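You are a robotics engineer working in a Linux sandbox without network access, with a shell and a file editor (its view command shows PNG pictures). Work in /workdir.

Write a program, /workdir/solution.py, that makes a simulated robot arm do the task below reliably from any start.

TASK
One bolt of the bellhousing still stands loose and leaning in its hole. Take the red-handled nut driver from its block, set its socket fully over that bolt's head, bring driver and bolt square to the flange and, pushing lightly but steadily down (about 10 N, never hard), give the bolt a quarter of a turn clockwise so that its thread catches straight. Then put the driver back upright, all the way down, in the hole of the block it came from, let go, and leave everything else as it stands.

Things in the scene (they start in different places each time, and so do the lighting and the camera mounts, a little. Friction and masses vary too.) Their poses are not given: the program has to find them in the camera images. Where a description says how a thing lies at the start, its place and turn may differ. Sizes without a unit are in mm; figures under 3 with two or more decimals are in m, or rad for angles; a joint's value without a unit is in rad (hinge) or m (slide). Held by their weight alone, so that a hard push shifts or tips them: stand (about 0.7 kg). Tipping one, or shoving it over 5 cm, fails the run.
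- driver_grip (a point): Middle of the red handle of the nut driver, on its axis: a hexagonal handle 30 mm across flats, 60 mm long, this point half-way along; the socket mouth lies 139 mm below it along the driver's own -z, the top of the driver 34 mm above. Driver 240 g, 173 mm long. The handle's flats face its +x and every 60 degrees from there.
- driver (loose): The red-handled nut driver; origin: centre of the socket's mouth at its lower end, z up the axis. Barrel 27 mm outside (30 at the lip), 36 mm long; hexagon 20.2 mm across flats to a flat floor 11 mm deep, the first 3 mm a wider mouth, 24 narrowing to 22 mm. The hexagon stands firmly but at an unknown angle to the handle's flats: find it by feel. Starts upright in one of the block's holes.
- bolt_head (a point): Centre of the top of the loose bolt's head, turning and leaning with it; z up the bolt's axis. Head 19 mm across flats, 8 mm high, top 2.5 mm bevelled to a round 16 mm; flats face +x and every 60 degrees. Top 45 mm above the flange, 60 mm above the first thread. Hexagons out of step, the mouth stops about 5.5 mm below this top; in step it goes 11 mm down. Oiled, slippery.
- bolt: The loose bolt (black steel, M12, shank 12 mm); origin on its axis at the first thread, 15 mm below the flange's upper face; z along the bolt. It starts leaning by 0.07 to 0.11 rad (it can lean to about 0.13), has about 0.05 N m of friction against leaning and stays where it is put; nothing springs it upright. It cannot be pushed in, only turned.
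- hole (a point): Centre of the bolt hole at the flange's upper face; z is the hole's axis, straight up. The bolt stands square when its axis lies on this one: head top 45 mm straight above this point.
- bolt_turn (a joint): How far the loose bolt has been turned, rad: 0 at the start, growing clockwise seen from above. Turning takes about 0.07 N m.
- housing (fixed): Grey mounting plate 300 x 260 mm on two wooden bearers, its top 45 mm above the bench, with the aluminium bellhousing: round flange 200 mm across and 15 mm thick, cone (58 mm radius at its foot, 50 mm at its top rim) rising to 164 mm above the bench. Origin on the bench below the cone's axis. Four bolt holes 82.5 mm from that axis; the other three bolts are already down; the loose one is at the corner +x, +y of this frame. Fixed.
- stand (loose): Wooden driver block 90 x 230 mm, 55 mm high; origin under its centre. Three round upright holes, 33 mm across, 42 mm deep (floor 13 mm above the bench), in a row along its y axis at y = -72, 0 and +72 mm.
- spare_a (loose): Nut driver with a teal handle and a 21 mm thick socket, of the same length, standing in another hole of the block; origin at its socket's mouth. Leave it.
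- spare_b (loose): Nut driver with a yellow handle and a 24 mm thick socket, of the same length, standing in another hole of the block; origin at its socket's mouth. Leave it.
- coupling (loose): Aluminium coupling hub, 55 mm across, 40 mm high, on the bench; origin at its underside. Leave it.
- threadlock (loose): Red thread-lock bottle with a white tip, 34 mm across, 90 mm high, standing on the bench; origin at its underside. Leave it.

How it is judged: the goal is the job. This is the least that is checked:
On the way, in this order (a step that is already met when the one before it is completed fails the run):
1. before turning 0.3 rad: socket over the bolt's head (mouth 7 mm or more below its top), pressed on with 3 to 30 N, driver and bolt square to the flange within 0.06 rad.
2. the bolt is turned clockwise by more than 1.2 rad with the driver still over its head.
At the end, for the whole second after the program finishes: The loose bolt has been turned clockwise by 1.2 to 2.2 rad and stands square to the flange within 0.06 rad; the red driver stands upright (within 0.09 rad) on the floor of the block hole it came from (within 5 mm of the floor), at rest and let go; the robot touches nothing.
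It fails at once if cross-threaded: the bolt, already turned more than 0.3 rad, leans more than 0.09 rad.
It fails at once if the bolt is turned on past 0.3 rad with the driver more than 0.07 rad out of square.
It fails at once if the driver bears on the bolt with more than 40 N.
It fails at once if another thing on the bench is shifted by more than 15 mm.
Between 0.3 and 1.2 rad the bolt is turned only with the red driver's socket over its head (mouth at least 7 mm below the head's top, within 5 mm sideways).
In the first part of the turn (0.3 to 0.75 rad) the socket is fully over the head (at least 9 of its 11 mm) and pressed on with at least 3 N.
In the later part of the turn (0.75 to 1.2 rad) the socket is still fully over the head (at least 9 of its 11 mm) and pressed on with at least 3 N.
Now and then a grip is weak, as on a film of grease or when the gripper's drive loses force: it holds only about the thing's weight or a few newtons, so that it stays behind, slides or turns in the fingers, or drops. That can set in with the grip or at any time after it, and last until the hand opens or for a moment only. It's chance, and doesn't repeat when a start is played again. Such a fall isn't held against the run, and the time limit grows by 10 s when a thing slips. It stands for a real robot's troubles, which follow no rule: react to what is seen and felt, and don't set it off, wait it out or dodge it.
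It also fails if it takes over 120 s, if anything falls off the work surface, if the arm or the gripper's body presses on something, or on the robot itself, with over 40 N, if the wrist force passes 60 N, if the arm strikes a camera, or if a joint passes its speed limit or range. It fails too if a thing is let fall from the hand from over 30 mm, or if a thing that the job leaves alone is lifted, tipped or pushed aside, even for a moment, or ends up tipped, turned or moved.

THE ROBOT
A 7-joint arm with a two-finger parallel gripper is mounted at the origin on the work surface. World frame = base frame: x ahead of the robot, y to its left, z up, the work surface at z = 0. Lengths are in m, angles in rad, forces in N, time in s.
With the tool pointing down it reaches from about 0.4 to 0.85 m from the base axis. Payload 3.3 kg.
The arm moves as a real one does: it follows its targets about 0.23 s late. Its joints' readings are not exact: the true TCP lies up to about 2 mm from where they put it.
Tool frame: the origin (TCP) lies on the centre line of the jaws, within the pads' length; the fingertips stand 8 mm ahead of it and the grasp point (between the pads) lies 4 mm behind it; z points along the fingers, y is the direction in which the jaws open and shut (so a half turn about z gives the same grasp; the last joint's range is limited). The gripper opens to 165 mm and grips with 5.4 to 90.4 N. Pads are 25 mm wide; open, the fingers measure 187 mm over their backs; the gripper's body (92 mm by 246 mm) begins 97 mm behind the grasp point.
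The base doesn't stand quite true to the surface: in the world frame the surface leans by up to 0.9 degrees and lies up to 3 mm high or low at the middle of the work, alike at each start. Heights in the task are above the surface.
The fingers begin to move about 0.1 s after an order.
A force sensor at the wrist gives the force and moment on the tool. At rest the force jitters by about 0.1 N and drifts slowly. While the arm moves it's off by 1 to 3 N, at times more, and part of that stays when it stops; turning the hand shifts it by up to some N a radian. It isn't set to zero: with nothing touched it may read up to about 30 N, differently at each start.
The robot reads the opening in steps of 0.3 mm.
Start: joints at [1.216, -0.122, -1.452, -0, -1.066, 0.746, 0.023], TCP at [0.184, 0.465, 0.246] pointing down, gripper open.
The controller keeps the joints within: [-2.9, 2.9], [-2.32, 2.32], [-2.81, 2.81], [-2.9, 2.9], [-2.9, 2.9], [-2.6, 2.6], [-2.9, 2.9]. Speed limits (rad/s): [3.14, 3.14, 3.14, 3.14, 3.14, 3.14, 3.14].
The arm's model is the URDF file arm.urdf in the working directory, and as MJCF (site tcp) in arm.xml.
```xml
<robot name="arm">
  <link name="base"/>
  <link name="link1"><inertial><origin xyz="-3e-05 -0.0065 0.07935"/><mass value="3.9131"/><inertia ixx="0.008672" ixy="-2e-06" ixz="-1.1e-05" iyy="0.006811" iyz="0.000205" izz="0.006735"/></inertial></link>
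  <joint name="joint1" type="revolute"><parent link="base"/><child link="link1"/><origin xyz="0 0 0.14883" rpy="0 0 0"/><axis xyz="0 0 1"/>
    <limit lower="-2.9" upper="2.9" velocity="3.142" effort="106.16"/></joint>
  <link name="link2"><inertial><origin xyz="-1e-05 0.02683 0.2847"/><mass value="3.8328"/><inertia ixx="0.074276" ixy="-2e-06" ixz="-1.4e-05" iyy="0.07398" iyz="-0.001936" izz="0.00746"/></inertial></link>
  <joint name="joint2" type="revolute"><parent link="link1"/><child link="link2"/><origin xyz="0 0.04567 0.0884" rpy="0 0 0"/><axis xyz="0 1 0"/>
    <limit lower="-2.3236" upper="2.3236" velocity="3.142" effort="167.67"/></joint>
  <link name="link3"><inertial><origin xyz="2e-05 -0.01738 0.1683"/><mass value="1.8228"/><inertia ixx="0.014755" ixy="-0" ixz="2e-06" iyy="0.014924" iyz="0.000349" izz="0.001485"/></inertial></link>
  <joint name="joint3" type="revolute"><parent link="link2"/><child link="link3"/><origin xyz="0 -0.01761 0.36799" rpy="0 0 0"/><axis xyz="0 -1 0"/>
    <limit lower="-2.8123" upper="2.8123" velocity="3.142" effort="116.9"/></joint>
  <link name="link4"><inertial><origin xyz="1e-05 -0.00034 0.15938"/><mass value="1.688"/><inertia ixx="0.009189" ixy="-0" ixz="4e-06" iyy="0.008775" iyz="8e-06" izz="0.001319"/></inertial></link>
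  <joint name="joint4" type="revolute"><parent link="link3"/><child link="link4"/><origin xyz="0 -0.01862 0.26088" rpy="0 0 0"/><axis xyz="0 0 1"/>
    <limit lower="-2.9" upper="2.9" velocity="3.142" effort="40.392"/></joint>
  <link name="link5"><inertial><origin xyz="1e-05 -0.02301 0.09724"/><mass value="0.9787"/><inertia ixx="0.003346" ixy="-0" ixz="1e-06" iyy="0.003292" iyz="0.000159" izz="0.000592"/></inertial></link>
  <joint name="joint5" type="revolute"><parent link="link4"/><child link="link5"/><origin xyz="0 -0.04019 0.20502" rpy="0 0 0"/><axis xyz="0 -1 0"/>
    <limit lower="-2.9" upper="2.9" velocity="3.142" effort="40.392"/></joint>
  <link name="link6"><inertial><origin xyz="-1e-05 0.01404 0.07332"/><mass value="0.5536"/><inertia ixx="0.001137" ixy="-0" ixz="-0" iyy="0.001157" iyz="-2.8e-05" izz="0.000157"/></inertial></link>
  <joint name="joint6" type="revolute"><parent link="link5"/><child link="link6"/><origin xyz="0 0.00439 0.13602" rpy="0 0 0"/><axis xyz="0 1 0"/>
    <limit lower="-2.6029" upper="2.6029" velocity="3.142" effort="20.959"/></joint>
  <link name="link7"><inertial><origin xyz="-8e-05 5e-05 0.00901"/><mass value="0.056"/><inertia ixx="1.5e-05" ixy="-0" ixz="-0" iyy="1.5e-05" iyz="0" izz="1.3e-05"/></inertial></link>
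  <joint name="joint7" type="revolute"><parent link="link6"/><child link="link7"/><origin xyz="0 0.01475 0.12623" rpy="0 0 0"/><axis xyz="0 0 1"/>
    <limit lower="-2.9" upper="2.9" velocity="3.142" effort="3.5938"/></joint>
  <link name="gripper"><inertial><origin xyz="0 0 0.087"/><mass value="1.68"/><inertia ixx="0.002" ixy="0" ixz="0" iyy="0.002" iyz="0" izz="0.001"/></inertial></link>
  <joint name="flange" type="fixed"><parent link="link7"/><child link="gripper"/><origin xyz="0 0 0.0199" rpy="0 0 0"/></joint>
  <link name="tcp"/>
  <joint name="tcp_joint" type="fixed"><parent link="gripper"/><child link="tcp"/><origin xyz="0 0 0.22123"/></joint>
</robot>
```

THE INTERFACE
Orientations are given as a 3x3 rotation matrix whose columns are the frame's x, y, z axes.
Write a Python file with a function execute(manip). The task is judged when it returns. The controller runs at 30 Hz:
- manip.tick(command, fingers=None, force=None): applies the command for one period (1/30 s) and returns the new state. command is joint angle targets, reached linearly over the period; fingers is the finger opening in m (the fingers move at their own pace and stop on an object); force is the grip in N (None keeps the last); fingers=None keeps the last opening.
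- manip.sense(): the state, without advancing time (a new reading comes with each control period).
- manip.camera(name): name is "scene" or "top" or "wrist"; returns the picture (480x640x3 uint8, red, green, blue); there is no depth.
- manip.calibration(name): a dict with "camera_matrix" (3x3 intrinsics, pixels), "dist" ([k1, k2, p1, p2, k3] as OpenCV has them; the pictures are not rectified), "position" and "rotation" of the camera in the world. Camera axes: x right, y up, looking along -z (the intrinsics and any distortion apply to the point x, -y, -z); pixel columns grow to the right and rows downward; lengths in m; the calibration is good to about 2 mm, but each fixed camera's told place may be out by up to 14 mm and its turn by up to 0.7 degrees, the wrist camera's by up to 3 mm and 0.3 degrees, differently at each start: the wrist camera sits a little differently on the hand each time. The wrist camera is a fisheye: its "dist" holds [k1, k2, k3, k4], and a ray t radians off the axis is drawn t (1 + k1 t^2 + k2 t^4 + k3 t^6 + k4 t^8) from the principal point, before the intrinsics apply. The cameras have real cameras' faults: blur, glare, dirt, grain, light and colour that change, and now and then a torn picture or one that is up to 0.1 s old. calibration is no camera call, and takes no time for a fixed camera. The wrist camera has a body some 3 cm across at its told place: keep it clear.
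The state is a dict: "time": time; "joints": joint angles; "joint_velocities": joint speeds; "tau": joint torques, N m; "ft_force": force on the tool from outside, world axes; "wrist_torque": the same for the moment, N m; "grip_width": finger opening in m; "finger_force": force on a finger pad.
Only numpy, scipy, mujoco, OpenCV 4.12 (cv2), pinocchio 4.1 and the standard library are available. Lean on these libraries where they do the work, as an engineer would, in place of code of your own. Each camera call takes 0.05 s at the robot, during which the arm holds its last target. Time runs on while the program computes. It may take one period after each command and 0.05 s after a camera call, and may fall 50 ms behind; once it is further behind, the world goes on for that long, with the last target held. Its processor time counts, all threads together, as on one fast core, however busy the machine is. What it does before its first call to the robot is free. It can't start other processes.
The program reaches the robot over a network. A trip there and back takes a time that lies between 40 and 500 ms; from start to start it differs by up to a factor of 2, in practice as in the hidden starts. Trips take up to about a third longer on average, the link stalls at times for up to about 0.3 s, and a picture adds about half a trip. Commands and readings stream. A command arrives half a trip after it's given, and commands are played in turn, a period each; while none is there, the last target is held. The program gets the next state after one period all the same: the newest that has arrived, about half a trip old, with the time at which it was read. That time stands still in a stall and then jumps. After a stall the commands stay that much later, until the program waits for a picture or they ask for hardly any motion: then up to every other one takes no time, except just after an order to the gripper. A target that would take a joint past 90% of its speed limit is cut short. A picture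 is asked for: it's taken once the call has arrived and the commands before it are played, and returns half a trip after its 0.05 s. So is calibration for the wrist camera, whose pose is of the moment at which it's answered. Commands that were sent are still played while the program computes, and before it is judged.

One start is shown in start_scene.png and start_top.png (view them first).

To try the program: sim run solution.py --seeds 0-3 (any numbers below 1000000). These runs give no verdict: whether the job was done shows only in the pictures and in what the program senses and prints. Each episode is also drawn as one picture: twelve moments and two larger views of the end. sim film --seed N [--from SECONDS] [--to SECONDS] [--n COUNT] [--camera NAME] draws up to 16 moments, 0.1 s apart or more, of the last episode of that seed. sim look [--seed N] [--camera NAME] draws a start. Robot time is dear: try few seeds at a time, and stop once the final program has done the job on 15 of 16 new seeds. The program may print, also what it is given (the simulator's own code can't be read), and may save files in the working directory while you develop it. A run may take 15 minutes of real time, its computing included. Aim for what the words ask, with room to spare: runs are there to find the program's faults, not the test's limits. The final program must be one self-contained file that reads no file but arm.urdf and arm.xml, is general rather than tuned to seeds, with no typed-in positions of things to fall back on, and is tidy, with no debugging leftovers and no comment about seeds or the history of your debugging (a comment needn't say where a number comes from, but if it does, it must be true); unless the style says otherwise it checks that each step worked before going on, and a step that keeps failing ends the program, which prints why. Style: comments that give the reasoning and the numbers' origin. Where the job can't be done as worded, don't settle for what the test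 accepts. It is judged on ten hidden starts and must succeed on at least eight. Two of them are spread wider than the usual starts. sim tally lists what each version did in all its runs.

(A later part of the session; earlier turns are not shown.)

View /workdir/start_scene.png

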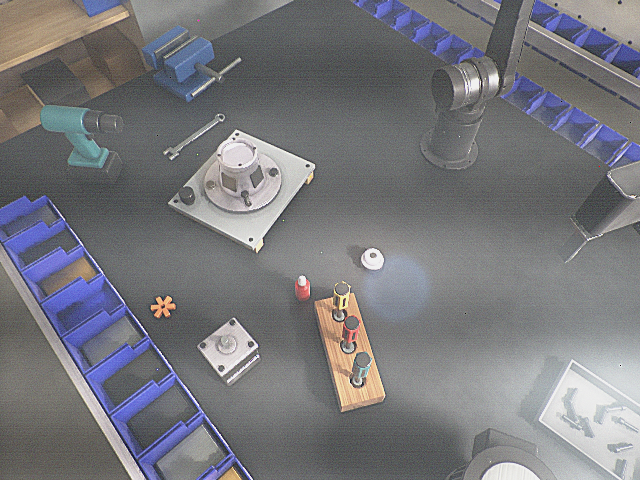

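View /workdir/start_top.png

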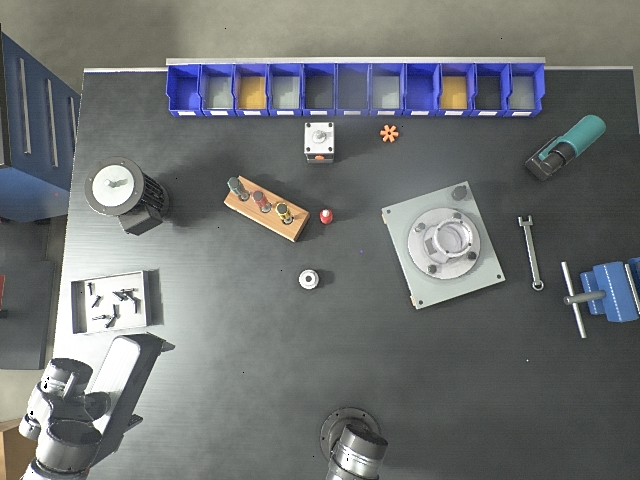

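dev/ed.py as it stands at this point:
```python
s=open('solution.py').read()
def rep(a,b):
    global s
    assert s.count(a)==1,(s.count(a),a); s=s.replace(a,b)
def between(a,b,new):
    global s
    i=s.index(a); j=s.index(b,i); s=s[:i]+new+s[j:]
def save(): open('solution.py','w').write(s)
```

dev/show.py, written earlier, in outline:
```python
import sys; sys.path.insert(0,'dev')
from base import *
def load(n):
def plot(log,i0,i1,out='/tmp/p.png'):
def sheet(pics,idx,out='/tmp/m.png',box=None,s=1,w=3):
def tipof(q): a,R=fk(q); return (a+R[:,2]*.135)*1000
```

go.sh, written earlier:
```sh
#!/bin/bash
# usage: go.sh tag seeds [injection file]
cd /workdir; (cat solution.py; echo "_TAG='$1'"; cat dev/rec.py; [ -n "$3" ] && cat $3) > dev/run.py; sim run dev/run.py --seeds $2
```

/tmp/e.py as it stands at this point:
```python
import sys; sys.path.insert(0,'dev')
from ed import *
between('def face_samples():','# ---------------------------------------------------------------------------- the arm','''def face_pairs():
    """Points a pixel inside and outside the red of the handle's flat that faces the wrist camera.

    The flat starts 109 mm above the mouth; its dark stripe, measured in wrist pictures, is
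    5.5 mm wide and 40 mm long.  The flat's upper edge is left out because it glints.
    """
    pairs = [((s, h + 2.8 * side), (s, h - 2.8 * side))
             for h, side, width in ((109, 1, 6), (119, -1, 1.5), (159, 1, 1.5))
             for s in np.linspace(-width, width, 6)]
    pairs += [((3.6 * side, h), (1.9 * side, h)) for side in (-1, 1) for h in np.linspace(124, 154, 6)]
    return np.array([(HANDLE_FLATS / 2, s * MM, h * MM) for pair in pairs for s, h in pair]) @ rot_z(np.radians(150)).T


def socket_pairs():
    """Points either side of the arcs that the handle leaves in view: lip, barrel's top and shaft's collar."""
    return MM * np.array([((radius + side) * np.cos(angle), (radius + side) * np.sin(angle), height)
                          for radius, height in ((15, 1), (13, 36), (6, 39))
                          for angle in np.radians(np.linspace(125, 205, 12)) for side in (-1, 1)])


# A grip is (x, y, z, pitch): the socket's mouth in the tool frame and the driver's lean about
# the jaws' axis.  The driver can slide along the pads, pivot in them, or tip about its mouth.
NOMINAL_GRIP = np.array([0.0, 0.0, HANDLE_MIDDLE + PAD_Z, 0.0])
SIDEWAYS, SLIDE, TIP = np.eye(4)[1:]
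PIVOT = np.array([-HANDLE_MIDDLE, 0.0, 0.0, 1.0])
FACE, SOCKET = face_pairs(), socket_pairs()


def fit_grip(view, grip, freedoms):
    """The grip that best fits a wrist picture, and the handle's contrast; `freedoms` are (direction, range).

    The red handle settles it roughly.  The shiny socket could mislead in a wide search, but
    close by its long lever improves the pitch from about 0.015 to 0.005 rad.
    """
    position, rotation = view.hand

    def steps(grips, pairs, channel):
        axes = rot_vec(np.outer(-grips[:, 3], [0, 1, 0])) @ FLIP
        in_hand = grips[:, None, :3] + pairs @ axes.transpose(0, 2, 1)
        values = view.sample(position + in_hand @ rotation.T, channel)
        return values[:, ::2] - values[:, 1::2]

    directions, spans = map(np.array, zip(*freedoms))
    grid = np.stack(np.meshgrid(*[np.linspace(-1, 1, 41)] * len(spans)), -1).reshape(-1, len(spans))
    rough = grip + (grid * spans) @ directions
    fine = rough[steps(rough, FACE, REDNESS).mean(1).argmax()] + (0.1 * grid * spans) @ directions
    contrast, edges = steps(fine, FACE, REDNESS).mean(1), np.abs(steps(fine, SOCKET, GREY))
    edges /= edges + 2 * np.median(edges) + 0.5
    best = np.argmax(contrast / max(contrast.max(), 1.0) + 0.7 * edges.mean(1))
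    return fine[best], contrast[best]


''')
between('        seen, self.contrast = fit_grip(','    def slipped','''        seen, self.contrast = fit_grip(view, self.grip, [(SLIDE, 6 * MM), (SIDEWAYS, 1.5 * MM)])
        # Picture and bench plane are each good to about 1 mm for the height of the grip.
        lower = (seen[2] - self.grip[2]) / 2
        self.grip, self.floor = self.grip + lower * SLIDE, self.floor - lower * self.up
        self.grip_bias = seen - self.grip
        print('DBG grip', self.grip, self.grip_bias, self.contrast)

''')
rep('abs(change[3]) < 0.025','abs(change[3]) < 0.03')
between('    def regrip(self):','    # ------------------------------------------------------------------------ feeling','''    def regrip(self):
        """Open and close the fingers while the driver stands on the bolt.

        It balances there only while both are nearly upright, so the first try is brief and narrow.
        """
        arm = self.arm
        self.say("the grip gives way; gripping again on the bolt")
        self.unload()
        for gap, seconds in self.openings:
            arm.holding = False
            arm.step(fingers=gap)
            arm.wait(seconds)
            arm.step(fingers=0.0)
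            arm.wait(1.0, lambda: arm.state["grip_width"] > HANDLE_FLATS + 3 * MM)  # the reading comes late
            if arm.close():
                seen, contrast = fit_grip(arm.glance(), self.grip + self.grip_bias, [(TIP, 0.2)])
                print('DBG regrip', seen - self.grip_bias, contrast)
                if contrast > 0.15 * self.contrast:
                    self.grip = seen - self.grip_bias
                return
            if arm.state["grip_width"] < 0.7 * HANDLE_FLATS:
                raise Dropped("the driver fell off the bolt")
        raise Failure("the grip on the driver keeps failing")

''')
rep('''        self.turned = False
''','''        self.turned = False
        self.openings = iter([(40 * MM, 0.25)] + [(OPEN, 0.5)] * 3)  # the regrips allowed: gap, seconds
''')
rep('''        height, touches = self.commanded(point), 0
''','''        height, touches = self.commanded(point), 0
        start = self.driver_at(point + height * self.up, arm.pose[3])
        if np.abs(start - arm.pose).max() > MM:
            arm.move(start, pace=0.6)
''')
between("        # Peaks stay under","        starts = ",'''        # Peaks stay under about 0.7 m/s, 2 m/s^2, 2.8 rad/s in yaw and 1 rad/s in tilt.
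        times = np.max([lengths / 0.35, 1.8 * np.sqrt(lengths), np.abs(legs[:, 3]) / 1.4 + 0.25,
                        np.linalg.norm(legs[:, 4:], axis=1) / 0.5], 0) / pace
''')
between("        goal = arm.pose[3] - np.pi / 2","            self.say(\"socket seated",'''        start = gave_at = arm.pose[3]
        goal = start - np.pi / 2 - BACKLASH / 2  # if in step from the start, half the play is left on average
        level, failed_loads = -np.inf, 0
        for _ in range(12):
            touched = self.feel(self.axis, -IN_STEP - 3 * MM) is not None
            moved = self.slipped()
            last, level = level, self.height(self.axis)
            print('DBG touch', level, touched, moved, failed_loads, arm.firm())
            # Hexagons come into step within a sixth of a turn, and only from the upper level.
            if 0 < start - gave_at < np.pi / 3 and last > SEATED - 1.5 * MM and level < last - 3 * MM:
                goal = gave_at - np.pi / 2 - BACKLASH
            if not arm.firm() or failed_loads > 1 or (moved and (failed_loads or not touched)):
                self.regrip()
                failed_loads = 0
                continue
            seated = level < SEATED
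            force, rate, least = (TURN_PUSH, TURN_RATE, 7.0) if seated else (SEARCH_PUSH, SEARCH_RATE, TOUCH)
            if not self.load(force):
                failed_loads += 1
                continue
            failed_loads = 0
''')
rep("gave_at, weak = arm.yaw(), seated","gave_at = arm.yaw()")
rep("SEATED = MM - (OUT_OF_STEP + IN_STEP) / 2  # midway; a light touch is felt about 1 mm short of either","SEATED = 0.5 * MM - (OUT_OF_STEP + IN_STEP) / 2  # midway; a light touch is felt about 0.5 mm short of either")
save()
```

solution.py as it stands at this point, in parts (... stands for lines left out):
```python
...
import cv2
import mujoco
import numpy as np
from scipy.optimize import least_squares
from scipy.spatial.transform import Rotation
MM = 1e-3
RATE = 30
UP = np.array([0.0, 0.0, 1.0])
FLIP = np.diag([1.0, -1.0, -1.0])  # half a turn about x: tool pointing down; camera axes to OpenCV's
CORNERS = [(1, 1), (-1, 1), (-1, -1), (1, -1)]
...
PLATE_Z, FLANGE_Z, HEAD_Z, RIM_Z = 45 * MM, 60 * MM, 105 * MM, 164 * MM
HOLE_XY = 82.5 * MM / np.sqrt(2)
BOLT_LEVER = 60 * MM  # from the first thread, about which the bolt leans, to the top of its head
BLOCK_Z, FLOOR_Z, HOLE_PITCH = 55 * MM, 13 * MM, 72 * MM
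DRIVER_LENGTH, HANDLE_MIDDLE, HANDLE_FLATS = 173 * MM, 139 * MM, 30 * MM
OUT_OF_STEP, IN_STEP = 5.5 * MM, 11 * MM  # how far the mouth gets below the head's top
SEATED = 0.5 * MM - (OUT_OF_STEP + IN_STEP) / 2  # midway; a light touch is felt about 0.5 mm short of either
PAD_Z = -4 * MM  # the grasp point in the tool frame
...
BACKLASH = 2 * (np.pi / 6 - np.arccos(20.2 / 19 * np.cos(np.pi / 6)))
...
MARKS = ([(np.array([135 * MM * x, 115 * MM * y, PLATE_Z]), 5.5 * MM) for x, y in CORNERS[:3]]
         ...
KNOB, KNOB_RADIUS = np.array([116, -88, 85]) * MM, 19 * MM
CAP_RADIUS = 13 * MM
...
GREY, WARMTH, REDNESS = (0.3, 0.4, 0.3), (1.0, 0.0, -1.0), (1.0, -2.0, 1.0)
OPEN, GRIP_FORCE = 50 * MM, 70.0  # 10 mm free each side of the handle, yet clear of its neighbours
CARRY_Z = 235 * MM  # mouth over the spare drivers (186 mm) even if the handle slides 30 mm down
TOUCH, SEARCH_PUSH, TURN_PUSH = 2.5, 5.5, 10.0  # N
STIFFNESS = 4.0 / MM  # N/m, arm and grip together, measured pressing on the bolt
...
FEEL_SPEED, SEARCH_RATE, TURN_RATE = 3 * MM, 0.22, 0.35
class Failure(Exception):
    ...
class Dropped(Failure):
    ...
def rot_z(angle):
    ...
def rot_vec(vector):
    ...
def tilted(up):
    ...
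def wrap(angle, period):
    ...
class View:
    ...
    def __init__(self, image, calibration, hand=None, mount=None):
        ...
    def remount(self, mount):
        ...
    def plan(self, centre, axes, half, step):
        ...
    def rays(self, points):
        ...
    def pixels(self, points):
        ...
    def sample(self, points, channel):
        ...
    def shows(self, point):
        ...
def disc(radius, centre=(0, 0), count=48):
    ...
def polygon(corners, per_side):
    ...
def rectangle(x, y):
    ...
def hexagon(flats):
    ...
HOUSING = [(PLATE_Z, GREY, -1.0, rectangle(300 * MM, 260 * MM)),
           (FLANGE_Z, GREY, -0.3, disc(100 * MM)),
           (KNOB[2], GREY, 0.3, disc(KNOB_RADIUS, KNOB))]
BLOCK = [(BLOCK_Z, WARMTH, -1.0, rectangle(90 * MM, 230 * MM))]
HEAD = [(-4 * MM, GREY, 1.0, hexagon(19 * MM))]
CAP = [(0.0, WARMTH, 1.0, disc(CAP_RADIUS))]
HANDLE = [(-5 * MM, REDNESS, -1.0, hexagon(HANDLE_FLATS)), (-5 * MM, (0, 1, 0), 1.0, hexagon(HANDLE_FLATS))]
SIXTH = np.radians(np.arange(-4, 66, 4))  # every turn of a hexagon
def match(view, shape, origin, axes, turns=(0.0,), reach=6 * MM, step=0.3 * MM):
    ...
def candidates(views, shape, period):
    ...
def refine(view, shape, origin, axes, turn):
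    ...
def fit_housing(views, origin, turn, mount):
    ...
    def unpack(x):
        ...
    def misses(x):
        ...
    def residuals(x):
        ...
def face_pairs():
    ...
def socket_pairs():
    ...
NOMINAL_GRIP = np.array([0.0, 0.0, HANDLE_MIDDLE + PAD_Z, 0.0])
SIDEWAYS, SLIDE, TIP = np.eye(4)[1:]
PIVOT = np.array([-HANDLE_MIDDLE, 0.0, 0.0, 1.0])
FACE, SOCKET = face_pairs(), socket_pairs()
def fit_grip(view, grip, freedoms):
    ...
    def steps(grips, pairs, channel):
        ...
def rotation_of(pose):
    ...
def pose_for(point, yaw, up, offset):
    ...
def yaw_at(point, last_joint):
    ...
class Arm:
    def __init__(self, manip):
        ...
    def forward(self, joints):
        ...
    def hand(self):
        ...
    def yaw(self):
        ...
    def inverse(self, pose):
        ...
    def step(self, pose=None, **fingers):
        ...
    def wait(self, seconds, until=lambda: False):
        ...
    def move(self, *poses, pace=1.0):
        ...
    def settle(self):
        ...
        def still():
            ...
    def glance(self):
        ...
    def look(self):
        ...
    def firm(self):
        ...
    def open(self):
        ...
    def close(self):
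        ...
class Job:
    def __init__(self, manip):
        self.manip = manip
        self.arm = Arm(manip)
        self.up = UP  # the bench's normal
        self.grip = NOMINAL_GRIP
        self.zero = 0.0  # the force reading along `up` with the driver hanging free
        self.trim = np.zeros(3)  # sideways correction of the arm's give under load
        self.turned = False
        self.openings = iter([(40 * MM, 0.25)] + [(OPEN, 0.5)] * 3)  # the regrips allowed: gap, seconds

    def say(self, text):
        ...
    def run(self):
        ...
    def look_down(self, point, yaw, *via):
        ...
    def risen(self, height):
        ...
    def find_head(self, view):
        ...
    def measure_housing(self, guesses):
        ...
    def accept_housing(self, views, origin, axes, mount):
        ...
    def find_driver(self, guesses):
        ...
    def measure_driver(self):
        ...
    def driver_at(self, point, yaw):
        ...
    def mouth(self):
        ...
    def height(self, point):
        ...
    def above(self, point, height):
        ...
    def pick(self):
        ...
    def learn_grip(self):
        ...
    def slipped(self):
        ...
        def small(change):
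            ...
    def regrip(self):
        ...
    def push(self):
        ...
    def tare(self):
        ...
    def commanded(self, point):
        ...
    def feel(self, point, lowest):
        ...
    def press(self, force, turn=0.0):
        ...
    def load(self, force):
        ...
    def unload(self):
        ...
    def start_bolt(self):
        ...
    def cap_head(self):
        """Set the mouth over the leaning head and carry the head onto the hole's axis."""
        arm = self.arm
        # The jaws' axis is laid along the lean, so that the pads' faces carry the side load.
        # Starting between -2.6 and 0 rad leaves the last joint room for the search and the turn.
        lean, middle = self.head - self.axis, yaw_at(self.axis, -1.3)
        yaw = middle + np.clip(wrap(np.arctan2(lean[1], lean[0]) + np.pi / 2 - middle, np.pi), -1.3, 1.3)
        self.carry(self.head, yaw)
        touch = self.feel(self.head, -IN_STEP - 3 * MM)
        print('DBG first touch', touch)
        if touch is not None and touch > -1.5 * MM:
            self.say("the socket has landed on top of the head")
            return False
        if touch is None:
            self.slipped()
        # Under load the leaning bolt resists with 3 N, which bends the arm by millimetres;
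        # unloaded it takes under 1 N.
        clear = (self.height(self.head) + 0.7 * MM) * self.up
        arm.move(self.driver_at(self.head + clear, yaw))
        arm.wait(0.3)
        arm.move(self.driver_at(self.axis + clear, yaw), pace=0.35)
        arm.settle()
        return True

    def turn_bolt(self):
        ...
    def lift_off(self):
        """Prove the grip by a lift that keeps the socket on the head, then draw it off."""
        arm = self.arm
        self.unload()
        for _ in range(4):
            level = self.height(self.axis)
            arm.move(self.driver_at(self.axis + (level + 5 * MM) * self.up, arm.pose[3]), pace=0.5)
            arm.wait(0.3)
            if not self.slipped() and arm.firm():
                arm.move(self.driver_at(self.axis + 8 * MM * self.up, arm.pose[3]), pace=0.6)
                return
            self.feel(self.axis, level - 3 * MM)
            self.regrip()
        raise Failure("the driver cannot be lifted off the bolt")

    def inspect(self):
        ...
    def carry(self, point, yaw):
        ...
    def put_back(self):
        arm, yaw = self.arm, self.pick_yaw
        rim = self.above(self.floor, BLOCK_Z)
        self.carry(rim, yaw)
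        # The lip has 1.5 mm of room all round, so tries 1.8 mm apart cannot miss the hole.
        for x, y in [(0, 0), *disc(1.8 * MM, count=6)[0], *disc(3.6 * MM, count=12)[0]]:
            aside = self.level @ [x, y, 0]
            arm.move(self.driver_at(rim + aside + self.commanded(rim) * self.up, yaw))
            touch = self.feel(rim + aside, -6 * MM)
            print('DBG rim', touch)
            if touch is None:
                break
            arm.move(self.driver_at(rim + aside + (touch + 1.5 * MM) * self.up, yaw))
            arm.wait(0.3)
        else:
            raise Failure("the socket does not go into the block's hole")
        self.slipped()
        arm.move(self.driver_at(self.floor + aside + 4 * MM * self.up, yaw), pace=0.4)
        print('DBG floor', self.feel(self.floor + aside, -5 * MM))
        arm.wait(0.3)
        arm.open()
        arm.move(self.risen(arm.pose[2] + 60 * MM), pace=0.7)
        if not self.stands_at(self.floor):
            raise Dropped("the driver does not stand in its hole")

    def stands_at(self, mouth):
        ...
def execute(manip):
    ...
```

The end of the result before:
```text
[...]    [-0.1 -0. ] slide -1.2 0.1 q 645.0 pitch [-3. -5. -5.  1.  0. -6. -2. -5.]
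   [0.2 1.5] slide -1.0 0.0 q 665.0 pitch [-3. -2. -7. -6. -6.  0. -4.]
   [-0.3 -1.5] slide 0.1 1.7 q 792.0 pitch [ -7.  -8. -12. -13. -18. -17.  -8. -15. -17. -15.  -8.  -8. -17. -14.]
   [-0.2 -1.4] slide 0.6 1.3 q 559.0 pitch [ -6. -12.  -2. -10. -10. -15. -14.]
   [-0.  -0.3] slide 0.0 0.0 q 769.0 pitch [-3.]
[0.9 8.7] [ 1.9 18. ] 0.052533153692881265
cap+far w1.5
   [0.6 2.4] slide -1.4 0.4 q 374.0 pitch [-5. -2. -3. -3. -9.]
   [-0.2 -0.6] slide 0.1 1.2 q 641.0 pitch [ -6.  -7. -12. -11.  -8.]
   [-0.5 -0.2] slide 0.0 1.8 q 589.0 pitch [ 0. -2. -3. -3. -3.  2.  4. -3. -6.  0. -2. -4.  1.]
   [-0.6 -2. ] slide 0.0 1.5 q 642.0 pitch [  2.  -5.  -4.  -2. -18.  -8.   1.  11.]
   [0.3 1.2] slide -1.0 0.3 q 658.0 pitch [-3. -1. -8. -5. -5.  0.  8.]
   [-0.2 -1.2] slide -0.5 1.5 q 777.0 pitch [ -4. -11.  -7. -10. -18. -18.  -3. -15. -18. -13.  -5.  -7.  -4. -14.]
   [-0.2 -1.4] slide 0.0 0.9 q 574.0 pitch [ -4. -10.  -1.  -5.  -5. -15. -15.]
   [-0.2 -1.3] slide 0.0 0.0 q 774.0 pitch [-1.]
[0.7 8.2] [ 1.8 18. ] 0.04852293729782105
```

```bash
cd /workdir; cat > /tmp/e.py <<'E'
import sys; sys.path.insert(0,'dev')
from ed import *
between('def face_pairs():','# ---------------------------------------------------------------------------- the arm','''def flat_edge(start, end, offset):
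    """Pairs of points either side of a line, given as (across, height) in mm, on the flat that the camera sees."""
    pairs = np.linspace(start, end, 8)[:, None] + np.outer([1, -1], offset)
    return np.dstack([np.full((8, 2), HANDLE_FLATS / 2), pairs * MM]) @ rot_z(np.radians(150)).T


def round_edge(radius, height, degrees, offset):
    """Pairs of points either side of an arc about the driver's axis, in mm."""
    return MM * np.array([[(r * np.cos(angle), r * np.sin(angle), height) for r in (radius + offset, radius - offset)]
                          for angle in np.radians(np.linspace(*degrees, 8))])


# What the wrist camera sees of the driver in the hand, measured in its pictures; each pair
# straddles an edge by about a pixel each way.  With the red side first: the handle's foot,
# the ends and sides of its dark stripe, the cap.  Then the socket's lip, top and collar.
RED_EDGES = np.array([flat_edge((-6, 109), (6, 109), (0, 2.8)),
                      flat_edge((-1.5, 119), (1.5, 119), (0, -2.8)), flat_edge((-1.5, 159), (1.5, 159), (0, 2.8)),
                      flat_edge((2.75, 124), (2.75, 154), (0.85, 0)), flat_edge((-2.75, 124), (-2.75, 154), (-0.85, 0)),
                      round_edge(13.3, 169, (110, 180), 0.7)])
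SOCKET_EDGES = np.array([round_edge(radius, height, (125, 205), 1) for radius, height in ((15, 1), (13, 36), (6, 39))])

# A grip is (x, y, z, pitch): the socket's mouth in the tool frame and the driver's lean about
# the jaws' axis.  The driver can slide along the pads, pivot in them, or tip about its mouth.
NOMINAL_GRIP = np.array([0.0, 0.0, HANDLE_MIDDLE + PAD_Z, 0.0])
SIDEWAYS, SLIDE, TIP = np.eye(4)[1:]
PIVOT = np.array([-HANDLE_MIDDLE, 0.0, 0.0, 1.0])


def fit_grip(view, grip, freedoms):
    """The grip that best fits a wrist picture, or None; `freedoms` are pairs of direction and range.

    All edges count alike, since sheen can pale the handle and the red bottle can stand behind it.
    The shiny socket would mislead a wide search; close by, its long lever sharpens the pitch.
    Under changing light the result was seen to vary by 1.2 mm in slide and 0.017 rad in pitch.
    """
    position, rotation = view.hand

    def steps(grips, edges, channel):
        axes = rot_vec(np.outer(-grips[:, 3], [0, 1, 0])) @ FLIP
        in_hand = grips[:, None, :3] + edges.reshape(-1, 3) @ axes.transpose(0, 2, 1)
        values = view.sample(position + in_hand @ rotation.T, channel).reshape(-1, *edges.shape[:3])
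        return values[..., 0] - values[..., 1]

    directions, spans = map(np.array, zip(*freedoms))
    grid = np.stack(np.meshgrid(*[np.linspace(-1, 1, 41)] * len(spans)), -1).reshape(-1, len(spans))
    rough = grip + (grid * spans) @ directions
    red = steps(rough, RED_EDGES, REDNESS)
    score = (red / (np.abs(red) + 8)).mean((1, 2))  # 8 levels is several times the grain
    if score.max() < 0.25:
        return None
    fine = rough[score.argmax()] + (0.07 * grid * spans) @ directions
    red, grey = steps(fine, RED_EDGES, REDNESS).mean(2), np.abs(steps(fine, SOCKET_EDGES, GREY))
    score = (red / np.maximum(red.max(0), 3)).mean(1) + 0.7 * (grey / (grey + 2 * np.median(grey) + 0.5)).mean((1, 2))
    return fine[score.argmax()]


''')
between('        seen, self.contrast = fit_grip(','    def regrip','''        seen = fit_grip(view, self.grip, [(SLIDE, 6 * MM), (SIDEWAYS, 1.5 * MM)])
        if seen is not None:
            # Picture and bench plane are each good to about 1 mm for the height of the grip.
            lower = (seen[2] - self.grip[2]) / 2
            self.grip, self.floor = self.grip + lower * SLIDE, self.floor - lower * self.up
            self.grip_bias = seen - self.grip
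        print('DBG grip', self.grip, self.grip_bias)

    def grip_change(self, *freedoms):
        seen = fit_grip(self.arm.glance(), self.grip + self.grip_bias, freedoms)
        print('DBG slip', None if seen is None else seen - self.grip_bias - self.grip)
        return None if seen is None else seen - self.grip_bias - self.grip

    def slipped(self, suspected=False):
        """Look whether the driver has moved in the fingers, and if so take over its new place.

        Unless something felt wrong, only a change well beyond the camera's scatter counts.
        """
        limits = (2 * MM, 0.025) if suspected else (3.5 * MM, 0.04)
        changes = []
        for _ in range(3):  # one torn or glared picture must not count as a slip
            change = self.grip_change((SLIDE, 36 * MM), (PIVOT, 0.25))
            if change is not None:
                if np.all(np.abs(change[2:]) < limits):
                    return False
                changes.append(change)
                if len(changes) == 2 and np.all(np.abs(change - changes[0])[2:] < limits):
                    break
        if len(changes) < 2:
            return False
        self.grip = self.grip + changes[-1]
        self.say(f"the driver has slid {changes[-1][2] / MM:.0f} mm and pivoted {changes[-1][3]:.2f} rad")
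        return True

''')
between("                seen, contrast = fit_grip(arm.glance()","                return\n",'''                change = self.grip_change((TIP, 0.12))
                if change is not None:
                    self.grip = self.grip + change
''')
rep('''        self.zero = 0.0''','''        self.grip_bias = np.zeros(4)  # what the wrist camera adds to a grip
        self.zero = 0.0''')
rep('''            moved = self.slipped()
''','''            depth = -self.height(self.axis) + SHORT
            odd = failed_loads or min(abs(depth - OUT_OF_STEP), abs(depth - IN_STEP)) > 1.5 * MM
            moved = odd and self.slipped(suspected=True)
''')
between("SEATED = ","PAD_Z",'''SHORT = 0.5 * MM  # a light touch is felt about this much short of either
SEATED = SHORT - (OUT_OF_STEP + IN_STEP) / 2
''')
between('''        if touch is not None and touch > -1.5''','''        # Under load the leaning''','''        if touch is None or touch > -1.5 * MM:
            self.slipped(suspected=True)
        if self.height(self.head) > -1.5 * MM:
            self.say("the socket has landed on top of the head")
            return False
''')
rep('''        """Prove the grip by a lift that keeps the socket on the head, then draw it off."""''','''        """Prove the grip by a lift that leaves the mouth round a seated head, then draw it off."""''')
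rep("(level + 5 * MM)","(level + 6.5 * MM)")
rep('''            if touch is None:
                break
''','''            if touch is None:
                break
            if x == y == 0:
                self.slipped(suspected=True)
''')
rep("(touch + 1.5 * MM) * self.up","(self.height(rim) + 1.5 * MM) * self.up")
save()
E
python3 /tmp/e.py; time dev/go.sh d 12-15
```

```text
seed 12: ran (59.8 s, 1.91 s of it while the program computed)
  peaks (forces smoothed over 0.04 s; joint_speed as a share of its limit): {'wrist_N': 6.96, 'joint_speed': 0.72}
  printed:
      12.5 s  bolt found, leaning 0.103 rad
    DBG block 0.86960685 [ 1.7151 47.9936 -1.9062]
    DBG cap [-0.1047  0.6411 -0.0032] 0.7540846 0.5200656492456586 0.47326413
    DBG cap [ 0.1229  0.021  -0.0005] 0.7330247 0.5416217328395723 0.447154
    DBG grip [ 0.0001  0.      0.1348 -0.0001] [ 0.     -0.0002 -0.0003  0.    ]
    DBG slip [ 0.0002  0.      0.0001 -0.0017]
      24.7 s  driver in hand
    DBG slip [ 0.001   0.      0.0008 -0.007 ]
    DBG first touch -0.003997457197045235
    DBG touch -0.004491094213936846 True False 0 True
      36.2 s  feeling for the hexagon
    DBG touch -0.004588975748698217 True False 0 True
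      41.5 s  feeling for the hexagon
    DBG touch -0.009755443152500126 True False 0 True
      49.6 s  socket seated, turning
    DBG slip [ 0.0018  0.      0.0001 -0.0131]
    DBG after [ 0.6075  0.9575 -0.007 ] -0.4842837078677892 0.7401014
    DBG after [ 0.7128  1.1058 -0.0082] -0.5152256949271455 0.68849677
      58.3 s  stopped: the bolt's turn seems -0.52 rad off a quarter
    saved data/d_3778793.pkl
seed 13: ran (65.88 s, 1.78 s of it while the program computed)
  peaks (forces smoothed over 0.04 s; joint_speed as a share of its limit): {'wrist_N': 9.13, 'joint_speed': 0.72}
  printed:
      10.0 s  bolt found, leaning 0.103 rad
    DBG block 0.7669008 [71.7183 -1.2797 -0.5641]
    DBG cap [ 0.5364  0.3395 -0.0038] 0.7840087 0.12790902121176728 0.57247907
    DBG cap [ 0.0746 -0.1079  0.0005] 0.76831937 0.13026201141982555 0.55841064
    DBG grip [0.0001 0.     0.1346 0.    ] [ 0.     -0.0002 -0.0005  0.    ]
    DBG slip [ 0.0001  0.      0.     -0.0009]
      20.2 s  driver in hand
    DBG slip [ 0.0005  0.      0.0008 -0.0035]
    DBG first touch -0.004325836156206732
    DBG touch -0.004776823057333037 True False 0 True
      31.7 s  feeling for the hexagon
    DBG touch -0.010153648188002896 True False 0 True
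      37.7 s  socket seated, turning
    DBG slip [ 0.0008  0.      0.0009 -0.0055]
    DBG after [ 0.3617  0.1222 -0.0019] 0.021464647702955975 0.7561136
      48.7 s  bolt turned 1.59 rad, leaning 0.006 rad
    DBG slip [-0.0001  0.      0.      0.0009]
    DBG rim None
    DBG slip [ 0.0006  0.     -0.0003 -0.0044]
    DBG floor -4.3381377839015165e-05
    DBG stands [ 0.2491  0.1207 -0.0015] 0.7597607
      64.4 s  done
    saved data/d_3967718.pkl
seed 14: ran (65.38 s, 1.67 s of it while the program computed)
  peaks (forces smoothed over 0.04 s; joint_speed as a share of its limit): {'wrist_N': 7.32, 'joint_speed': 0.71}
  printed:
      10.8 s  bolt found, leaning 0.086 rad
    DBG block 0.7594899 [ 1.4338 71.4495  3.0767]
    DBG cap [ 0.8695  1.9219 -0.0129] 0.78453434 0.28670510282570505 0.41448462
    DBG cap [ 0.1937  0.1882 -0.0015] 0.7872522 0.2894424527177917 0.44039002
    DBG grip [ 0.0001  0.      0.1351 -0.    ] [ 0.     -0.0005  0.0001  0.    ]
    DBG slip [ 0.0002  0.     -0.0001 -0.0017]
      23.9 s  driver in hand
    DBG slip [ 0.0009  0.     -0.0001 -0.0061]
    DBG first touch -0.008782212350188428
    DBG slip [ 0.0006  0.     -0.0001 -0.0044]
    DBG touch -0.009113888411658461 True False 0 True
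      37.4 s  socket seated, turning
    DBG slip [ 0.0013  0.     -0.0003 -0.009 ]
    DBG after [ 0.4322  1.2892 -0.0083] -0.0465444428502485 0.7627219
      48.5 s  bolt turned 1.52 rad, leaning 0.023 rad
    DBG slip [ 0.0006  0.      0.     -0.0046]
    DBG rim None
    DBG slip [-0.0009  0.      0.0003  0.0061]
    DBG floor -2.812349853761605e-05
    DBG stands [ 0.1614 -0.2838  0.0013] 0.7669263
      63.9 s  done
    saved data/d_3924784.pkl
seed 15: ran (65.37 s, 1.6 s of it while the program computed)
  peaks (forces smoothed over 0.04 s; joint_speed as a share of its limit): {'wrist_N': 10.63, 'joint_speed': 0.72}
  printed:
      12.5 s  bolt found, leaning 0.077 rad
    DBG block 0.7548103 [ 0.1672 57.6778  5.3587]
    DBG cap [-0.1205  1.1513 -0.0075] 0.7984372 0.13545125076383843 0.5369066
    DBG cap [-0.2739 -0.1385  0.0021] 0.8039069 0.13960201468254657 0.5650952
    DBG grip [0.     0.     0.1352 0.0001] [0.     0.0002 0.0001 0.    ]
    DBG slip [ 0.0007  0.      0.0005 -0.0052]
      24.0 s  driver in hand
    DBG slip [0. 0. 0. 0.]
    DBG first touch -0.0107393878286808
    DBG touch -0.011165679712411688 True False 0 True
      37.9 s  socket seated, turning
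    DBG slip [-0.0005  0.      0.0004  0.0035]
    DBG after [ 0.5899  0.0475 -0.0027] -0.16498779865802382 0.72000146
      48.9 s  bolt turned 1.41 rad, leaning 0.010 rad
    DBG slip [0. 0. 0. 0.]
    DBG rim None
    DBG slip [ 0.001   0.      0.0006 -0.007 ]
    DBG floor -2.920309569298101e-05
    DBG stands [ 0.202  -0.2038  0.0006] 0.7767376
      63.9 s  done
    saved data/d_3743748.pkl
seed 12 drawn, picture: /workdir/pics/film_16_12.png
seed 13 drawn, picture: /workdir/pics/film_16_13.png
seed 14 drawn, picture: /workdir/pics/film_16_14.png
seed 15 drawn, picture: /workdir/pics/film_16_15.png
4 run

real	1m50.695s
user	0m0.030s
sys	0m0.011s
```

```bash
cd /workdir; python3 -c "
import sys; sys.path.insert(0,'dev')
from show import *
c,p,l=load('d_3778793'); plot2(l,33,56)
np.set_printoptions(precision=2)
L=[x for x in l if 36<x[3]['time']<50]; t0=tipof(L[0][0]); F0=np.mean([x[3]['ft_force'][2] for x in l if 28.8<x[3]['time']<29.3])
for q,_,_,s in L[::6]: print(s['time'],'%.3f %.3f'%(q[6],s['joints'][6]),tipof(q)-t0,tipof(s['joints'])-t0,'%.1f'%(s['ft_force'][2]-F0),s['wrist_torque'])
"
```

View /tmp/p.png

```text
36.0167 -0.207 -0.207 [0. 0. 0.] [0.22 0.02 0.4 ] 8.2 [-0.73  0.09  0.04]
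36.175 -0.192 -0.207 [-0.01 -0.    0.03] [0.21 0.03 0.39] 8.3 [-0.7   0.08  0.04]
36.3333 -0.148 -0.207 [-0.03 -0.01  0.08] [0.22 0.02 0.4 ] 8.4 [-0.72  0.09  0.04]
36.6 -0.104 -0.202 [-0.05 -0.01  0.14] [0.22 0.03 0.4 ] 8.1 [-0.74  0.07  0.04]
36.7667 -0.060 -0.195 [-0.07 -0.02  0.19] [0.23 0.02 0.4 ] 8.2 [-0.74  0.06  0.05]
36.9917 -0.016 -0.169 [-0.1  -0.02  0.24] [0.24 0.   0.39] 8.1 [-0.8  -0.    0.04]
37.2167 0.028 -0.124 [-0.12 -0.03  0.29] [ 0.26 -0.01  0.39] 7.9 [-0.87 -0.02  0.04]
37.425 0.072 -0.079 [-0.15 -0.03  0.34] [ 0.25 -0.03  0.39] 7.8 [-0.91 -0.04  0.01]
37.6083 0.116 -0.039 [-0.17 -0.03  0.39] [ 0.26 -0.06  0.4 ] 7.8 [-0.9  -0.03  0.01]
37.8 0.160 0.004 [-0.2  -0.03  0.44] [ 0.25 -0.08  0.39] 7.8 [-0.91 -0.04 -0.  ]
38.0 0.204 0.048 [-0.22 -0.03  0.48] [ 0.24 -0.09  0.38] 7.5 [-0.92 -0.02 -0.02]
38.1667 0.248 0.084 [-0.25 -0.03  0.53] [ 0.24 -0.08  0.38] 7.4 [-0.9  -0.04 -0.04]
38.3417 0.292 0.123 [-0.28 -0.03  0.56] [ 0.27 -0.07  0.38] 7.2 [-0.92 -0.1  -0.05]
38.625 0.336 0.186 [-0.28 -0.03  0.6 ] [-0.13  0.02  0.37] 7.3 [-0.85 -0.22 -0.05]
38.8083 0.380 0.226 [-0.27 -0.04  0.63] [-0.29  0.03  0.38] 6.6 [-0.83 -0.25 -0.08]
39.0083 0.424 0.270 [-0.24 -0.05  0.64] [-0.36  0.05  0.48] 5.2 [-0.76 -0.23 -0.07]
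39.2 0.468 0.312 [-0.2  -0.07  0.62] [-0.38  0.06  0.57] 4.1 [-0.76 -0.22 -0.08]
39.3917 0.512 0.354 [-0.17 -0.08  0.58] [-0.42  0.05  0.65] 2.5 [-0.75 -0.2  -0.09]
39.5833 0.556 0.396 [-0.13 -0.09  0.52] [-0.4   0.05  0.63] 2.5 [-0.79 -0.16 -0.11]
39.8083 0.556 0.446 [-0.01 -0.07  0.56] [-0.35  0.04  0.61] 2.9 [-0.81 -0.14 -0.13]
40.0083 0.556 0.490 [-0.01 -0.07 -0.04] [-0.32  0.04  0.58] 2.7 [-0.83 -0.1  -0.15]
40.2083 0.556 0.532 [-0.02 -0.07 -0.13] [-0.35  0.02  0.52] 3.4 [-0.9  -0.03 -0.14]
40.425 0.556 0.552 [-0.02 -0.07 -0.13] [-0.34  0.02  0.5 ] 3.1 [-0.9  -0.01 -0.14]
40.625 0.556 0.555 [-0.02 -0.07 -0.13] [-0.34  0.02  0.49] 3.4 [-0.9   0.01 -0.14]
40.8083 0.556 0.556 [ 0.01 -0.08 -0.16] [-0.27 -0.02  0.49] 3.3 [-0.87  0.06 -0.15]
41.0083 0.556 0.556 [ 0.03 -0.08 -0.21] [-0.21 -0.04  0.5 ] 3.3 [-0.87  0.11 -0.16]
41.2167 0.556 0.556 [ 0.05 -0.08 -0.25] [-0.21 -0.04  0.49] 3.4 [-0.87  0.12 -0.16]
41.3833 0.556 0.556 [ 0.07 -0.08 -0.28] [-0.21 -0.04  0.44] 4.1 [-0.89  0.13 -0.16]
41.5917 0.585 0.556 [ 0.09 -0.09 -0.3 ] [-0.23 -0.09  0.33] 5.5 [-0.85  0.12 -0.16]
41.7917 0.629 0.556 [ 0.11 -0.09 -0.29] [-0.25 -0.1   0.24] 6.6 [-0.85  0.11 -0.16]
42.0083 0.673 0.569 [ 0.13 -0.09 -0.25] [-0.13 -0.16  0.15] 7.8 [-0.91  0.19 -0.15]
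42.1917 0.717 0.600 [ 0.14 -0.08 -0.21] [-0.12 -0.22  0.14] 7.7 [-0.93  0.21 -0.16]
42.4083 0.761 0.644 [ 0.14 -0.06 -0.16] [-0.13 -0.24  0.15] 8.3 [-0.94  0.26 -0.16]
42.6167 0.805 0.689 [ 0.15 -0.05 -0.11] [-0.13 -0.28  0.18] 8.4 [-0.92  0.29 -0.17]
42.7833 0.849 0.726 [ 0.16 -0.03 -0.05] [-0.18 -0.41  0.17] 8.8 [-0.91  0.37 -0.19]
43.0167 0.894 0.777 [0.18 0.01 0.02] [-0.2  -0.57  0.18] 8.6 [-0.89  0.43 -0.19]
43.2083 0.938 0.819 [0.19 0.06 0.08] [-0.21 -0.63  0.18] 8.4 [-0.89  0.46 -0.19]
43.425 0.982 0.867 [0.21 0.11 0.15] [-0.23 -0.62  0.18] 9.0 [-0.88  0.49 -0.19]
43.6083 1.026 0.908 [0.22 0.16 0.21] [-0.23 -0.61  0.18] 9.1 [-0.89  0.52 -0.21]
43.8083 1.070 0.952 [0.24 0.21 0.28] [-0.23 -0.55  0.19] 9.2 [-0.89  0.55 -0.23]
44.0167 1.114 0.998 [0.25 0.25 0.36] [-0.22 -0.43  0.19] 9.2 [-0.89  0.55 -0.22]
44.2 1.158 1.038 [0.26 0.28 0.43] [-0.21 -0.37  0.19] 9.1 [-0.88  0.55 -0.25]
44.4167 1.202 1.086 [0.28 0.3  0.5 ] [-0.21 -0.3   0.18] 9.1 [-0.87  0.55 -0.24]
44.6083 1.246 1.128 [0.29 0.32 0.58] [-0.25 -0.25  0.18] 9.2 [-0.88  0.54 -0.27]
44.825 1.290 1.176 [0.31 0.33 0.65] [-0.28 -0.21  0.18] 8.9 [-0.89  0.5  -0.26]
45.0083 1.334 1.216 [0.32 0.34 0.71] [-0.29 -0.13  0.18] 8.5 [-0.9   0.49 -0.27]
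45.2083 1.378 1.260 [0.34 0.34 0.78] [-0.3  -0.06  0.14] 9.2 [-0.88  0.47 -0.27]
45.4 1.422 1.302 [0.36 0.33 0.86] [-0.32  0.05  0.09] 9.6 [-0.89  0.44 -0.25]
45.5833 1.466 1.343 [0.38 0.31 0.94] [-0.39  0.09  0.06] 9.1 [-0.9   0.47 -0.26]
45.7917 1.488 1.388 [0.42 0.29 1.01] [-0.57  0.1   0.01] 9.1 [-0.89  0.5  -0.27]
45.9917 1.487 1.433 [-0.09 -0.1   0.97] [-1.04  0.37 -0.85] -1.4 [-0.57  0.44 -0.29]
46.225 1.487 1.476 [-0.09 -0.11  0.37] [-1.11  0.43 -1.75] -0.1 [-0.51  0.28 -0.3 ]
46.4083 1.487 1.485 [-0.09 -0.11 -0.23] [-0.94  0.42 -1.15] -0.2 [-0.55  0.45 -0.3 ]
46.6167 1.487 1.484 [-0.09 -0.11 -0.83] [-0.98  0.42 -1.12] 0.1 [-0.54  0.37 -0.3 ]
46.75 1.487 1.485 [-0.09 -0.12 -1.43] [-0.9   0.41 -1.07] -0.3 [-0.55  0.48 -0.28]
47.0083 1.487 1.486 [-0.1  -0.12 -2.03] [0.27 0.38 0.06] -0.1 [-0.54  0.55 -0.31]
47.2 1.487 1.487 [-0.1  -0.12 -2.63] [0.74 0.13 0.32] 0.0 [-0.44  0.49 -0.31]
47.425 1.487 1.487 [-0.1  -0.13 -3.23] [ 0.5   0.06 -1.14] 0.0 [-0.39  0.22 -0.31]
47.6167 1.487 1.487 [-0.1  -0.13 -3.83] [ 0.04  0.11 -2.16] 0.0 [-0.33  0.15 -0.31]
47.8167 1.487 1.487 [-0.1  -0.13 -4.43] [-0.23  0.07 -2.96] -0.1 [-0.31  0.15 -0.3 ]
48.0167 1.487 1.487 [-0.1  -0.14 -5.03] [-0.12  0.04 -3.47] 0.1 [-0.3   0.15 -0.31]
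48.1583 1.487 1.487 [-0.11 -0.14 -5.63] [-0.1   0.03 -3.92] 0.1 [-0.31  0.13 -0.3 ]
48.4167 1.487 1.487 [-0.11 -0.14 -6.23] [-0.07  0.02 -4.47] 1.2 [-0.31  0.21 -0.32]
48.6083 1.487 1.488 [-0.1  -0.13 -4.54] [ 0.04  0.02 -4.55] 3.5 [-0.31  0.34 -0.32]
48.8167 1.487 1.489 [-0.11 -0.14 -5.4 ] [ 0.4  -0.02 -4.67] 6.8 [-0.36  0.47 -0.31]
49.025 1.487 1.488 [-0.11 -0.14 -6.41] [ 0.58 -0.03 -4.72] 8.6 [-0.38  0.54 -0.32]
49.2083 1.487 1.488 [-0.11 -0.14 -6.41] [ 0.57 -0.03 -4.73] 8.4 [-0.39  0.53 -0.32]
49.4 1.487 1.488 [-0.11 -0.14 -6.41] [ 0.58 -0.03 -4.72] 8.5 [-0.39  0.54 -0.31]
49.625 1.487 1.488 [-0.13 -0.15 -6.42] [ 0.59 -0.03 -4.75] 8.9 [-0.38  0.52 -0.32]
49.825 1.487 1.488 [-0.2  -0.16 -6.45] [ 0.59 -0.04 -4.74] 8.8 [-0.39  0.55 -0.32]
```

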